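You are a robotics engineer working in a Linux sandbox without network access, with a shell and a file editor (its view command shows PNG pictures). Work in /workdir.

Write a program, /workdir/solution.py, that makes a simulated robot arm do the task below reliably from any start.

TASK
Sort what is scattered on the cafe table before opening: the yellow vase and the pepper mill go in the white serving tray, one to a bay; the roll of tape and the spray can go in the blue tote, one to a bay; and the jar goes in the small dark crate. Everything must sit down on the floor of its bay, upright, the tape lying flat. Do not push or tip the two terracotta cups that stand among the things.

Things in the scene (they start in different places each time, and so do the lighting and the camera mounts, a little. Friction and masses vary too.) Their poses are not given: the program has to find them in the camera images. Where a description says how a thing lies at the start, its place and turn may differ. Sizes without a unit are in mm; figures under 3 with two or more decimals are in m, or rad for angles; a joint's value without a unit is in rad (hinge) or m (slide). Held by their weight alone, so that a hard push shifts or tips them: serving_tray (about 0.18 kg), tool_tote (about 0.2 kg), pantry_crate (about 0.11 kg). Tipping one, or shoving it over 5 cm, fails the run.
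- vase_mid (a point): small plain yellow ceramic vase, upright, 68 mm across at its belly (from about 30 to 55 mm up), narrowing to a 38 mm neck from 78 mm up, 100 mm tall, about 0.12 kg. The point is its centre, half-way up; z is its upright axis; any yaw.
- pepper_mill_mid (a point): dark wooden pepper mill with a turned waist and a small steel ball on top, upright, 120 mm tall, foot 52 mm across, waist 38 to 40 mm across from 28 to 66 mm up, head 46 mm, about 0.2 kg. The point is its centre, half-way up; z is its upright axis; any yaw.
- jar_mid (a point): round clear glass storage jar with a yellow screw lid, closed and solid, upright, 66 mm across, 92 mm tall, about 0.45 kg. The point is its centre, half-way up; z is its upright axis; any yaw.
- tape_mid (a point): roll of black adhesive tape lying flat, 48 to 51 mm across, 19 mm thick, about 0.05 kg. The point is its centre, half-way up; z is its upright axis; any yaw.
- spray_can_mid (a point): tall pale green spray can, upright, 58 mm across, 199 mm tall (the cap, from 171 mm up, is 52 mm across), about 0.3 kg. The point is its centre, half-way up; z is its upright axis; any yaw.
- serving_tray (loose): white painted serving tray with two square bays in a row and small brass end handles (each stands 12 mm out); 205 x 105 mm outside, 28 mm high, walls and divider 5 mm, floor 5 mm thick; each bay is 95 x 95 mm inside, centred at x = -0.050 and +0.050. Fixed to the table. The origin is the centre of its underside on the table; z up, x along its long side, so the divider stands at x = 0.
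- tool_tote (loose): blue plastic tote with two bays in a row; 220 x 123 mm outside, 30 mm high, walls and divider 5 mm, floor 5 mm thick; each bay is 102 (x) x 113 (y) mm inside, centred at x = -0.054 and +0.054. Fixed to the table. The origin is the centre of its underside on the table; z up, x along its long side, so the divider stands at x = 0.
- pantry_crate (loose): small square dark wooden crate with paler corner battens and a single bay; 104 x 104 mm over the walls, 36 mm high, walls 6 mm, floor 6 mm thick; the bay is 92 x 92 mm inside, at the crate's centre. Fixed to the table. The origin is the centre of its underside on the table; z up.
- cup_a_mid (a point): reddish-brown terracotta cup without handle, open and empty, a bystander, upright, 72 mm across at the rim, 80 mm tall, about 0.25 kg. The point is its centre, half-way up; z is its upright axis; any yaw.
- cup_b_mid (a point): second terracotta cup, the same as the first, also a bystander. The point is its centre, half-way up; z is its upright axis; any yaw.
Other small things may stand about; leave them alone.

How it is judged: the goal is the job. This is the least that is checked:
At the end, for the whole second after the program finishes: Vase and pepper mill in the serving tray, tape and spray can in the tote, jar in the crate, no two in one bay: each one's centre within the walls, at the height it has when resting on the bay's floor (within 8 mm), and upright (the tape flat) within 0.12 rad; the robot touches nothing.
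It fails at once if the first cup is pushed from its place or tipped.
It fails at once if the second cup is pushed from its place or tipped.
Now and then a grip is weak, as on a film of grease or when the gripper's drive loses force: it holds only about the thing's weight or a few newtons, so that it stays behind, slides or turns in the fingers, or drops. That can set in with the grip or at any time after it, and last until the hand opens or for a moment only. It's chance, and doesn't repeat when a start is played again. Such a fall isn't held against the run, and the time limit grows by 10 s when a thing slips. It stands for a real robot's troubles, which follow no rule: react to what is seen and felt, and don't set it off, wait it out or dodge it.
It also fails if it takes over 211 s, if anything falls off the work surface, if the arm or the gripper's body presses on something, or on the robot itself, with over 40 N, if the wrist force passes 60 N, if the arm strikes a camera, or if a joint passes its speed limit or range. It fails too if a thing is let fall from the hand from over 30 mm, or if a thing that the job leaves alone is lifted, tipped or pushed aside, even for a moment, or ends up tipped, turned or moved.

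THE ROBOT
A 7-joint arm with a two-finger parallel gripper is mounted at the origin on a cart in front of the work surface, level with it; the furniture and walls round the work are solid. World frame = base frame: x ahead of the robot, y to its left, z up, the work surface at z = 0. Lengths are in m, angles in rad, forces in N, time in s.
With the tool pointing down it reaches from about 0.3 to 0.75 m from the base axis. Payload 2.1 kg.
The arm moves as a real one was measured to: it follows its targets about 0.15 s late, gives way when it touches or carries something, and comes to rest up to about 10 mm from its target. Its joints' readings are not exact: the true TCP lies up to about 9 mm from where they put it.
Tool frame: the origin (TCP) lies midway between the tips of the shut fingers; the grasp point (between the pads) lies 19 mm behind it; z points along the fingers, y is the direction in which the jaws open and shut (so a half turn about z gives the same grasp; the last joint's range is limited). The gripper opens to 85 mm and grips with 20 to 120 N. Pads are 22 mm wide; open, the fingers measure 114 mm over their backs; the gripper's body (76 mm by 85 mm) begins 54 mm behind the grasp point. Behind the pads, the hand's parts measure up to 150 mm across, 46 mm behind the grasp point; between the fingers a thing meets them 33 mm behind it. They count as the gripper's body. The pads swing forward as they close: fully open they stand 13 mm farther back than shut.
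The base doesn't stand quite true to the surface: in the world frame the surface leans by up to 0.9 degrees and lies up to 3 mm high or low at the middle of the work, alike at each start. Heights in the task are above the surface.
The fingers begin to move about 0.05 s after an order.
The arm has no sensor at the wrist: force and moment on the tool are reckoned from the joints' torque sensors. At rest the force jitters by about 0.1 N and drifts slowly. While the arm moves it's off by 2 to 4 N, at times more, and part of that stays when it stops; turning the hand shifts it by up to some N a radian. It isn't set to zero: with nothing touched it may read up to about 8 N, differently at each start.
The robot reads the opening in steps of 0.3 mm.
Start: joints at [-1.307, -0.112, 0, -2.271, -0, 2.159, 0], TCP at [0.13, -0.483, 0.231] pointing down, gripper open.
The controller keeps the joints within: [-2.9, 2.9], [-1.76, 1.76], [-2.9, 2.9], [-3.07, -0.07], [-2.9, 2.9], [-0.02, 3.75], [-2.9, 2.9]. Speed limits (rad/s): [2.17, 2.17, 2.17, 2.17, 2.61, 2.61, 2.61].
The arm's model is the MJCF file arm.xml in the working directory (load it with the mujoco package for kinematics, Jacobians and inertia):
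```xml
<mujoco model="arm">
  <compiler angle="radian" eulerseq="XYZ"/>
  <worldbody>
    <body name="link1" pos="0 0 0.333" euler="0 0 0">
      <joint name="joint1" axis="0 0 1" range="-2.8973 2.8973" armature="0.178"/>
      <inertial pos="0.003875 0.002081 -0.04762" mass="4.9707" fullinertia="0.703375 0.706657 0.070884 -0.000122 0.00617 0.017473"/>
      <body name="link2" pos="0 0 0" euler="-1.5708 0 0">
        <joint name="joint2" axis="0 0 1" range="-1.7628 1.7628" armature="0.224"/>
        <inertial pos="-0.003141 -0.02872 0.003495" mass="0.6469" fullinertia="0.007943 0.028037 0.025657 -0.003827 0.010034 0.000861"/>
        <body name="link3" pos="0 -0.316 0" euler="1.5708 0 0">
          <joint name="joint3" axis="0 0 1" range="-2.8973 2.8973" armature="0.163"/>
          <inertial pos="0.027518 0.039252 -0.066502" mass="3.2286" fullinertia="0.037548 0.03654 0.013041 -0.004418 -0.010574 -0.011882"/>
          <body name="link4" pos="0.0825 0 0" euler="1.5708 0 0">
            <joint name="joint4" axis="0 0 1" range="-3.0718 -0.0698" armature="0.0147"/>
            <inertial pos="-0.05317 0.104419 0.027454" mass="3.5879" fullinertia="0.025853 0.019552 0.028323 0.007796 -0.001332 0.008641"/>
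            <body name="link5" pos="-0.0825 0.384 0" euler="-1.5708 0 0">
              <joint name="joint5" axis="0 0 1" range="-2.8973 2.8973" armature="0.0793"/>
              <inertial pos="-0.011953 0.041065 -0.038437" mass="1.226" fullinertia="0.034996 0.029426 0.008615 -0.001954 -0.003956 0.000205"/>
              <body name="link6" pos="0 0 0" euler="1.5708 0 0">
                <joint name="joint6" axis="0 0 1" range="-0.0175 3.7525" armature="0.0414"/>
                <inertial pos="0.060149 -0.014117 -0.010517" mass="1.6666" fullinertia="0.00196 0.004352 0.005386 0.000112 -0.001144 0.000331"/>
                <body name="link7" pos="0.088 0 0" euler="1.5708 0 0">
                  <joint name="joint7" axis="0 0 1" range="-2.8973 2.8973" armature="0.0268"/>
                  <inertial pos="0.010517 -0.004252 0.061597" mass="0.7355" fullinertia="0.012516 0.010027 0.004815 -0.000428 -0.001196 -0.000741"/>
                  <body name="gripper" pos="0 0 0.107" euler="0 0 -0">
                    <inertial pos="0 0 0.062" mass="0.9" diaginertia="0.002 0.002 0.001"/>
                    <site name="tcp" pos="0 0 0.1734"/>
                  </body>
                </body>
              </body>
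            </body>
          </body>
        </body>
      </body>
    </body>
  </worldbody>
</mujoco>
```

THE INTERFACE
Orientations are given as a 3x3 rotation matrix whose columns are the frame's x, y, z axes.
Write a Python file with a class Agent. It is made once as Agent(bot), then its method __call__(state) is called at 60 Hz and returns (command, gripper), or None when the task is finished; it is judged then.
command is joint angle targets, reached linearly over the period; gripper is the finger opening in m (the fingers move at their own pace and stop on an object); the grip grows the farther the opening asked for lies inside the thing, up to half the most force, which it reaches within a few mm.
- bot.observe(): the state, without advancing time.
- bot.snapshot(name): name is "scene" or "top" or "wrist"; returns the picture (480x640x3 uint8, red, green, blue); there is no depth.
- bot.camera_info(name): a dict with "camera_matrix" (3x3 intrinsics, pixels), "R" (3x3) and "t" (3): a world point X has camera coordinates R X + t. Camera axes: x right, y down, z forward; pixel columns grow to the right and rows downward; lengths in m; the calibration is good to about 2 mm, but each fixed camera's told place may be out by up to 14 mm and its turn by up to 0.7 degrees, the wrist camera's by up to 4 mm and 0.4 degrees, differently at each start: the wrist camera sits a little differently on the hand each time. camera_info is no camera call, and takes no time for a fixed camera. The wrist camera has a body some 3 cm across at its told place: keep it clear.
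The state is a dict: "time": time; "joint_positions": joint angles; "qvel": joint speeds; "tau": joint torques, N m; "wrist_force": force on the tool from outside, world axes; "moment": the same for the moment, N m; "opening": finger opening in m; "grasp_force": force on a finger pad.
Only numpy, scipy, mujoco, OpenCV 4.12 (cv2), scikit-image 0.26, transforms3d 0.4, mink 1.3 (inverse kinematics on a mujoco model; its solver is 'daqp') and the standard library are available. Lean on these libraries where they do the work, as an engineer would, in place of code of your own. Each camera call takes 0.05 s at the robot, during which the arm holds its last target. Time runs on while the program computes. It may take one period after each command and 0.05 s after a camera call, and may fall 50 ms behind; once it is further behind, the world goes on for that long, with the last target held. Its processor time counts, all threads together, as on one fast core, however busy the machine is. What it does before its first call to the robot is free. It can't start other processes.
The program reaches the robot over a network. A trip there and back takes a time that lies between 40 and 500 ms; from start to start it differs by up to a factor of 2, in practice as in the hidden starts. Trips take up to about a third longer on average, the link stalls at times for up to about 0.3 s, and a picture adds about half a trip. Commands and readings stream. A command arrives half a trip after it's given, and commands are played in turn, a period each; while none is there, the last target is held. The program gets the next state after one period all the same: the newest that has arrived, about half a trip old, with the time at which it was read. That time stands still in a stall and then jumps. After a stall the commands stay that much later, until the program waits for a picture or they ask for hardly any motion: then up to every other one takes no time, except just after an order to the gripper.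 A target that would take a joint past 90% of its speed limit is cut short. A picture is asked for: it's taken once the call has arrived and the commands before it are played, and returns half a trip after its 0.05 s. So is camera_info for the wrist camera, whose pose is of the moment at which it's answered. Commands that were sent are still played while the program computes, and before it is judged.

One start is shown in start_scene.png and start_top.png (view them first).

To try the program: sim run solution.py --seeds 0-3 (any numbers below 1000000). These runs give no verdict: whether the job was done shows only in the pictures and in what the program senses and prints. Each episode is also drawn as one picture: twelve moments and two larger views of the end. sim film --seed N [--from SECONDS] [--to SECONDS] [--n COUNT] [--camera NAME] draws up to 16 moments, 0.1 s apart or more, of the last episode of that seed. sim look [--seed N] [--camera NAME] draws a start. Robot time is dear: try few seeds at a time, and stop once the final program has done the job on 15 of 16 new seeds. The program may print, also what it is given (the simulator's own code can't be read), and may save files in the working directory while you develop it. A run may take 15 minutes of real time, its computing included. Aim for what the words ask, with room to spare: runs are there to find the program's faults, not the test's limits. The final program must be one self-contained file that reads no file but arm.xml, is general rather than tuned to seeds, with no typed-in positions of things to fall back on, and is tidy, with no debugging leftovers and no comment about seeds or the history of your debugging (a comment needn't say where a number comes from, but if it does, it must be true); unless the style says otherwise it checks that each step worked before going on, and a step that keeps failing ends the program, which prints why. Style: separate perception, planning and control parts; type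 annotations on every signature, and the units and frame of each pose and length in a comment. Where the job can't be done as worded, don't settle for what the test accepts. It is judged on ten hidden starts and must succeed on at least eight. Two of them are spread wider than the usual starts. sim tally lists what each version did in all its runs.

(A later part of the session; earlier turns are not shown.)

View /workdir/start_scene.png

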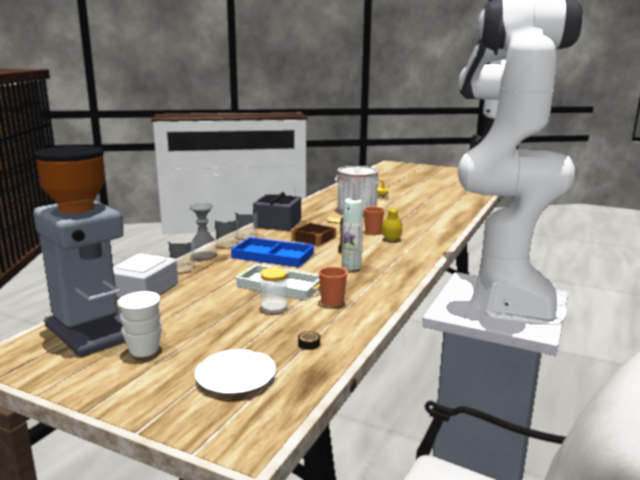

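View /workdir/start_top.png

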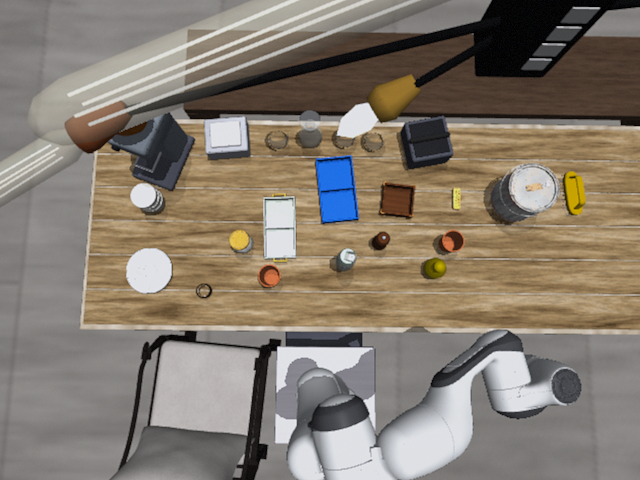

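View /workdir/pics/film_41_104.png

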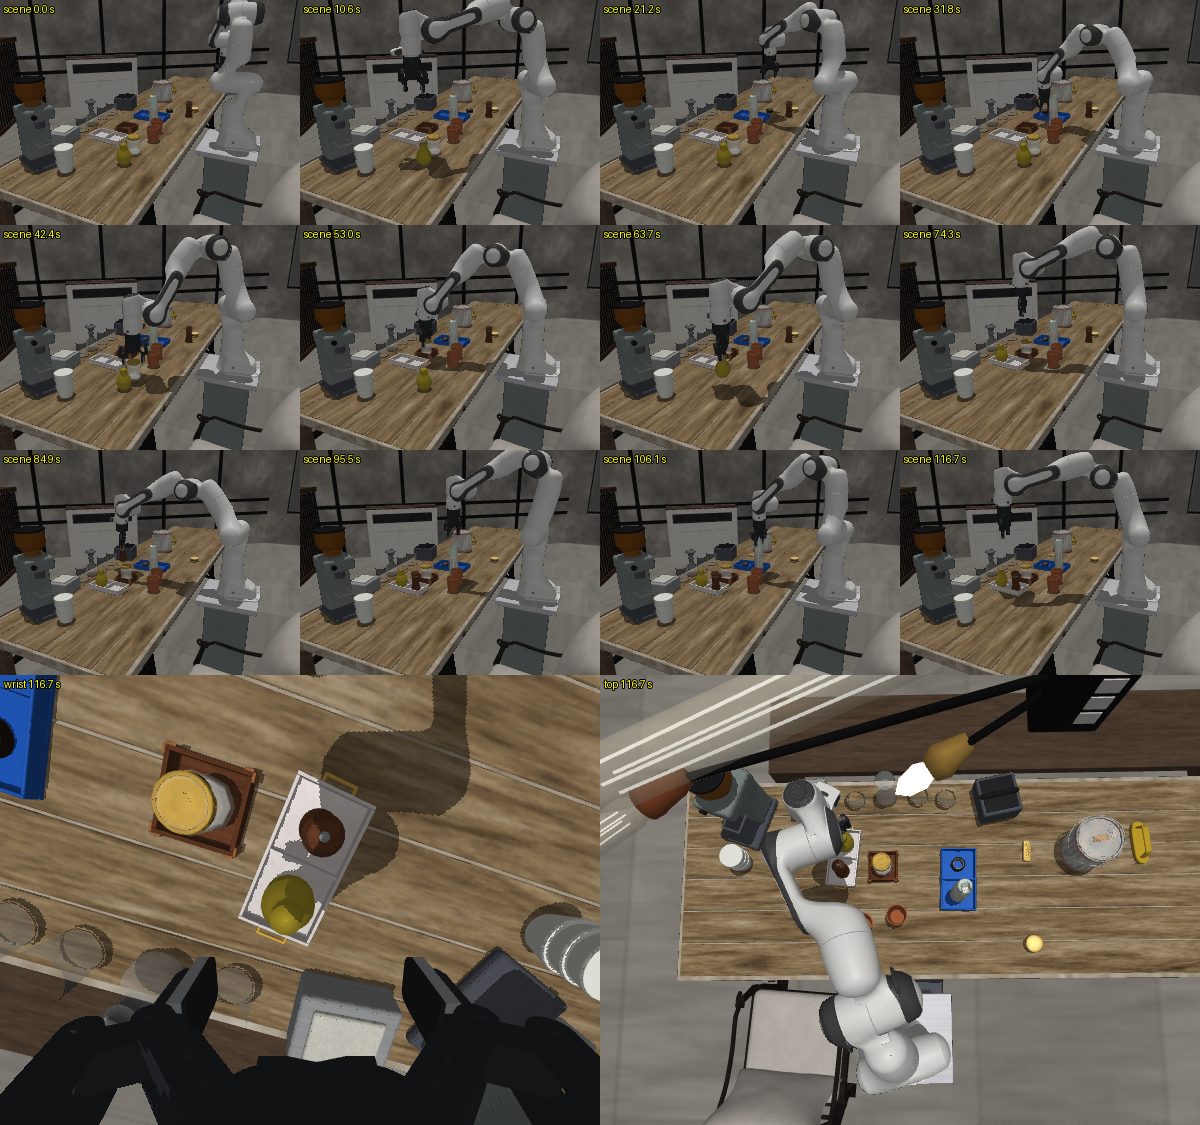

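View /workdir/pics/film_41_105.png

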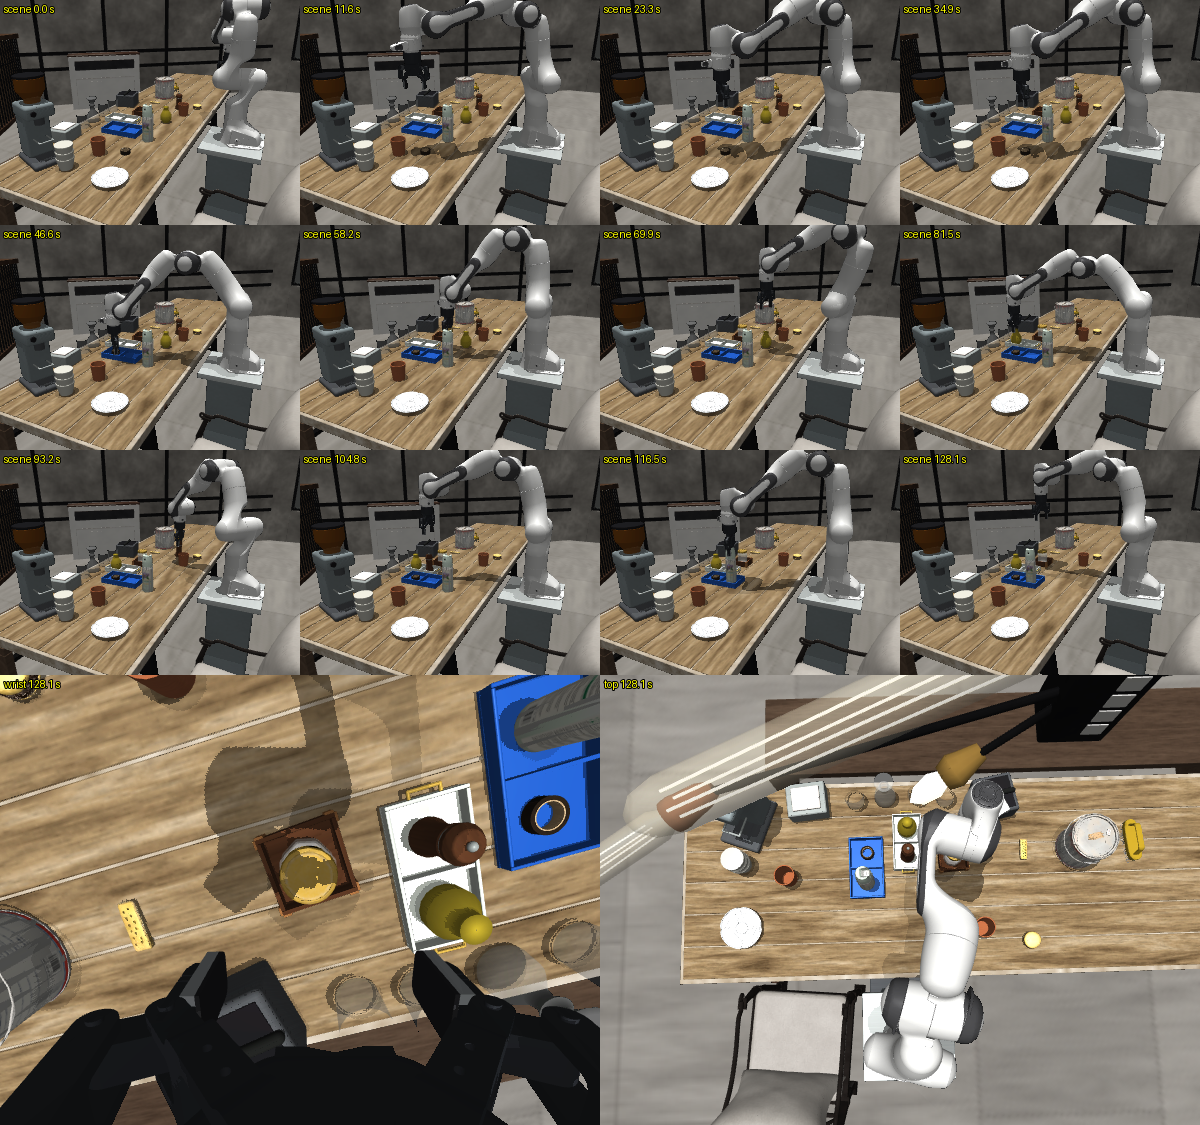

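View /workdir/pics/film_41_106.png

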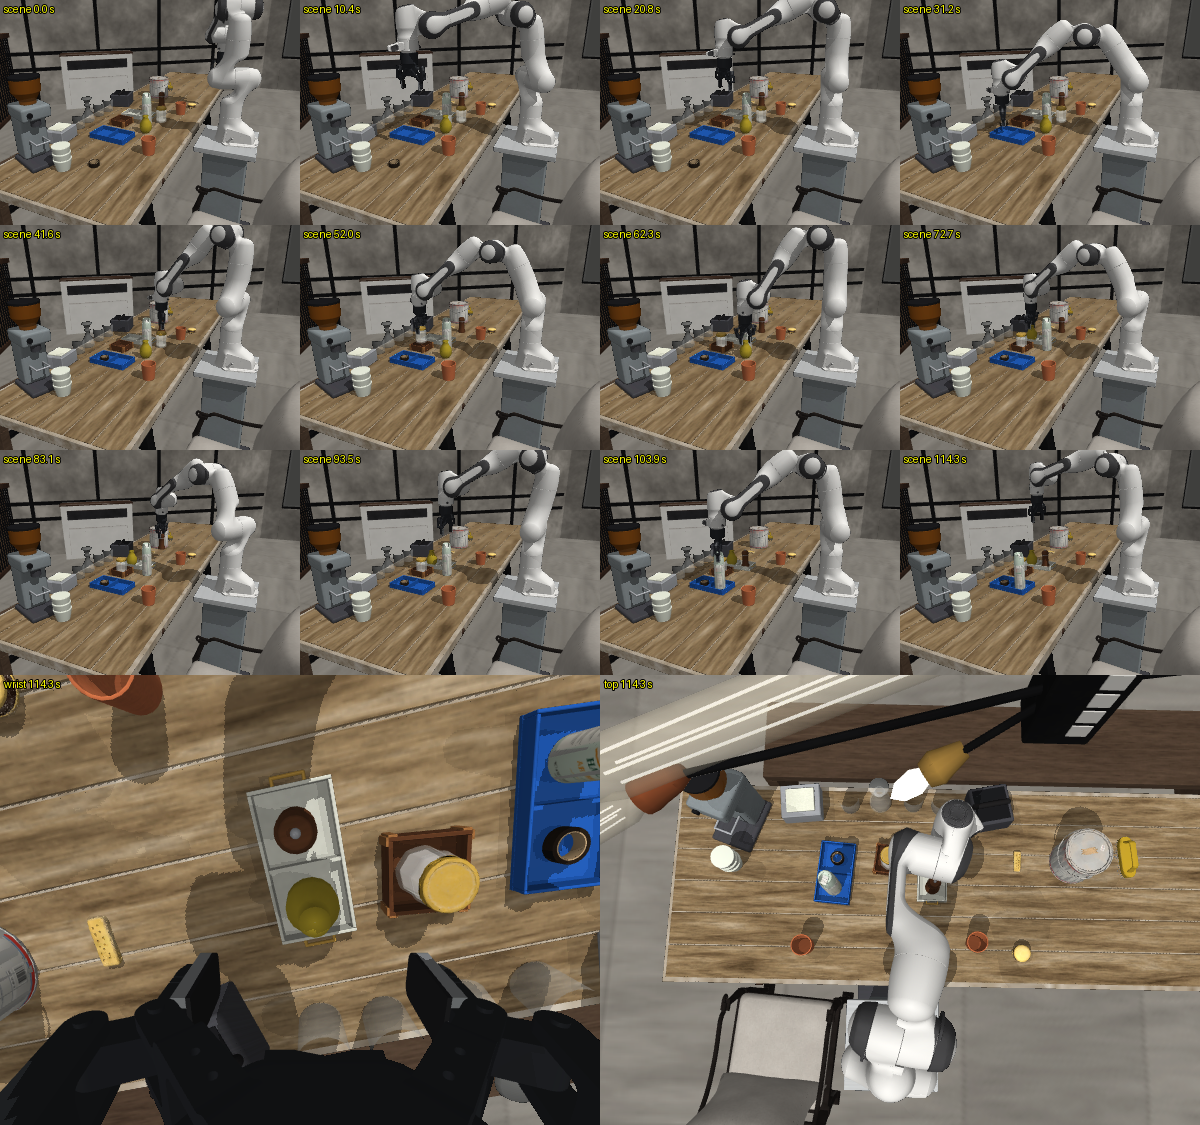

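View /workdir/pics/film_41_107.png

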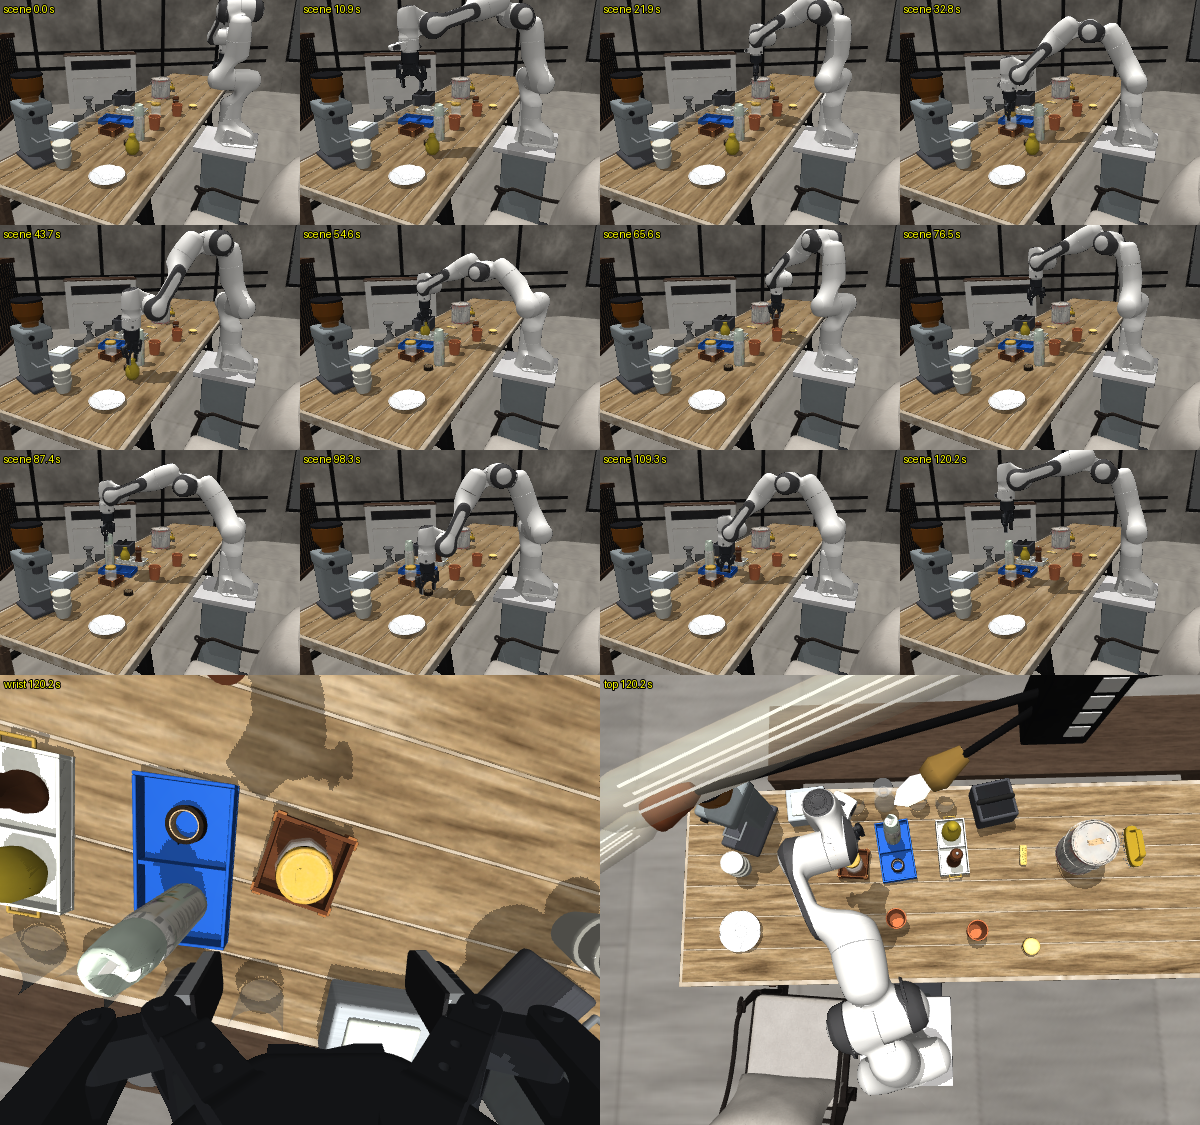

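```bash
cd /workdir; sim film --seed 107 --from 103 --to 113 --n 9 --camera scene; sim film --seed 105 --from 0 --to 128 --n 9 --camera top
```

```bash
cd /workdir; sim run solution.py --seeds 108-111 2>&1 | tee dev/val_108.txt | cut -c1-200
```

```text
picture: /workdir/pics/part_0_107.png
picture: /workdir/pics/part_1_105.png
```

```text
seed 108: ran (138.81 s, 3.02 s of it while the program computed)
  peaks (forces smoothed over 0.04 s; joint_speed as a share of its limit): {'wrist_N': 9.81, 'joint_speed': 0.65}
  printed:
      36.5 s  the tape stands in the tote
      55.2 s  the jar stands in the crate
      61.4 s  trouble with the vase: the grip is only 13 N
      73.9 s  trouble with the vase: the grip weakened as it was lifted, so it was put back
      97.1 s  the vase stands in the tray
     114.2 s  the pepper mill stands in the tray
     131.2 s  the spray can stands in the tote
     136.7 s  done: all five things stand in their bays
seed 109: ran (117.39 s, 2.74 s of it while the program computed)
  peaks (forces smoothed over 0.04 s; joint_speed as a share of its limit): {'wrist_N': 8.41, 'joint_speed': 0.65}
  printed:
      37.8 s  the tape stands in the tote
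      56.5 s  the jar stands in the crate
      70.6 s  the vase sits 9 mm and 0.02 rad off in the hand
      77.1 s  the vase stands in the tray
      94.6 s  the pepper mill stands in the tray
     109.9 s  the spray can stands in the tote
     115.3 s  done: all five things stand in their bays
seed 110: ran (130.63 s, 3.01 s of it while the program computed)
  peaks (forces smoothed over 0.04 s; joint_speed as a share of its limit): {'wrist_N': 13.12, 'joint_speed': 0.65}
  printed:
      40.0 s  the tape stands in the tote
      59.6 s  the jar stands in the crate
      66.3 s  trouble with the vase: the grip is only 12 N
      85.3 s  the vase stands in the tray
     103.7 s  the pepper mill stands in the tray
     122.3 s  the spray can stands in the tote
     128.5 s  done: all five things stand in their bays
seed 111: ran (130.19 s, 2.96 s of it while the program computed)
  peaks (forces smoothed over 0.04 s; joint_speed as a share of its limit): {'wrist_N': 10.78, 'joint_speed': 0.65}
  printed:
      37.8 s  the tape stands in the tote
      56.3 s  the jar stands in the crate
      62.1 s  trouble with the vase: the grip is only 7 N
      80.5 s  the vase stands in the tray
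      87.0 s  trouble with the pepper mill: the grip is only 8 N
     103.8 s  the pepper mill stands in the tray
     122.8 s  the spray can stands in the tote
     128.2 s  done: all five things stand in their bays
seed 108 drawn, picture: /workdir/pics/film_45_108.png
seed 109 drawn, picture: /workdir/pics/film_45_109.png
seed 110 drawn, picture: /workdir/pics/film_45_110.png
seed 111 drawn, picture: /workdir/pics/film_45_111.png
4 run
```

View /workdir/pics/part_0_107.png

View /workdir/pics/part_1_105.png

View /workdir/pics/film_45_108.png

View /workdir/pics/film_45_109.png

View /workdir/pics/film_45_110.png

View /workdir/pics/film_45_111.png

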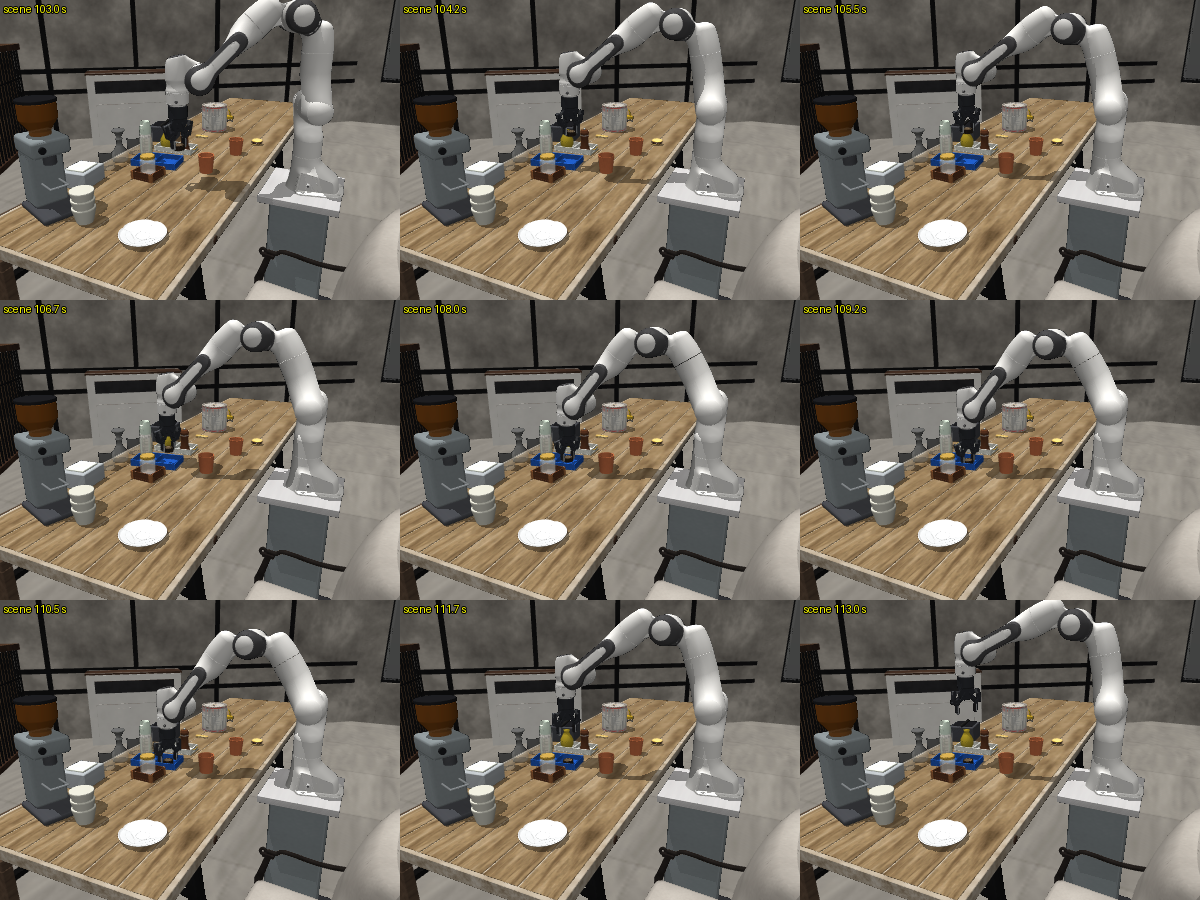

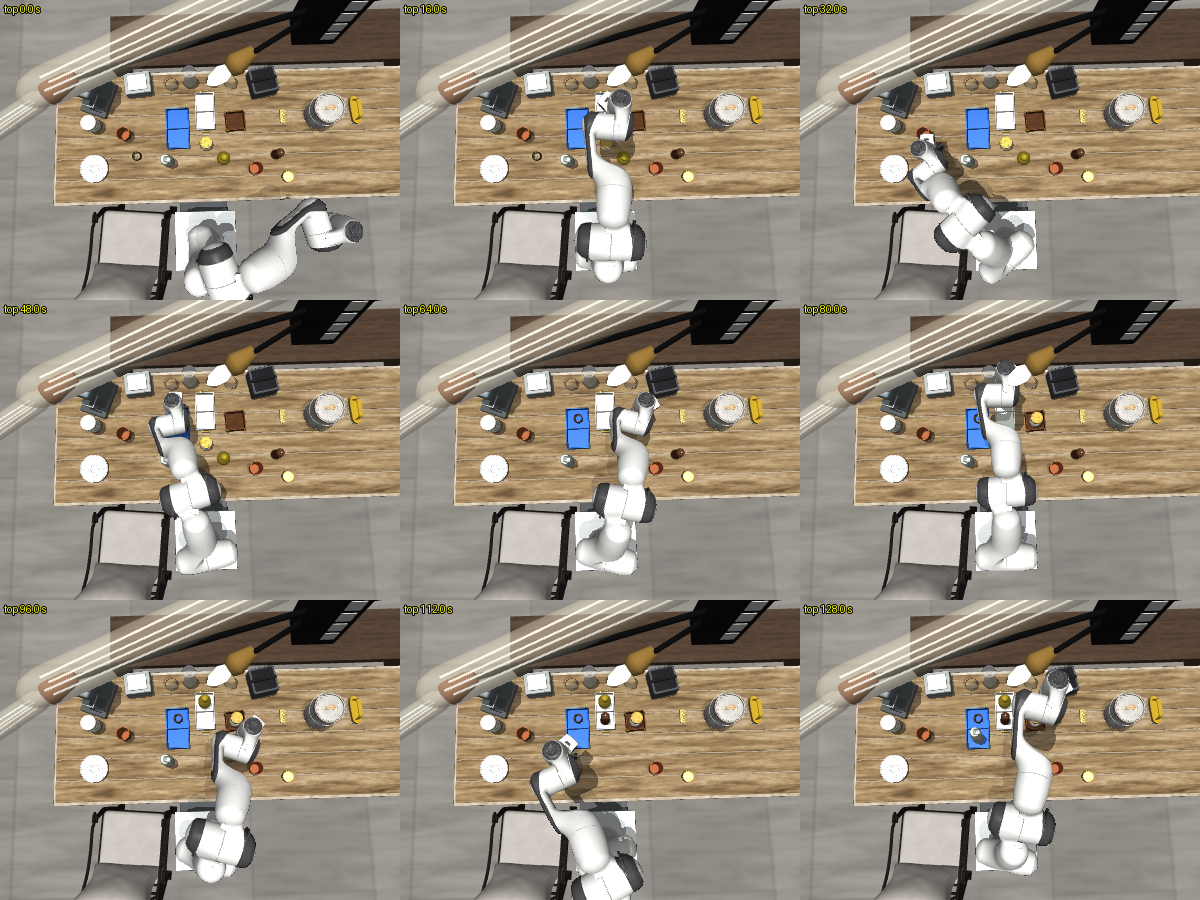

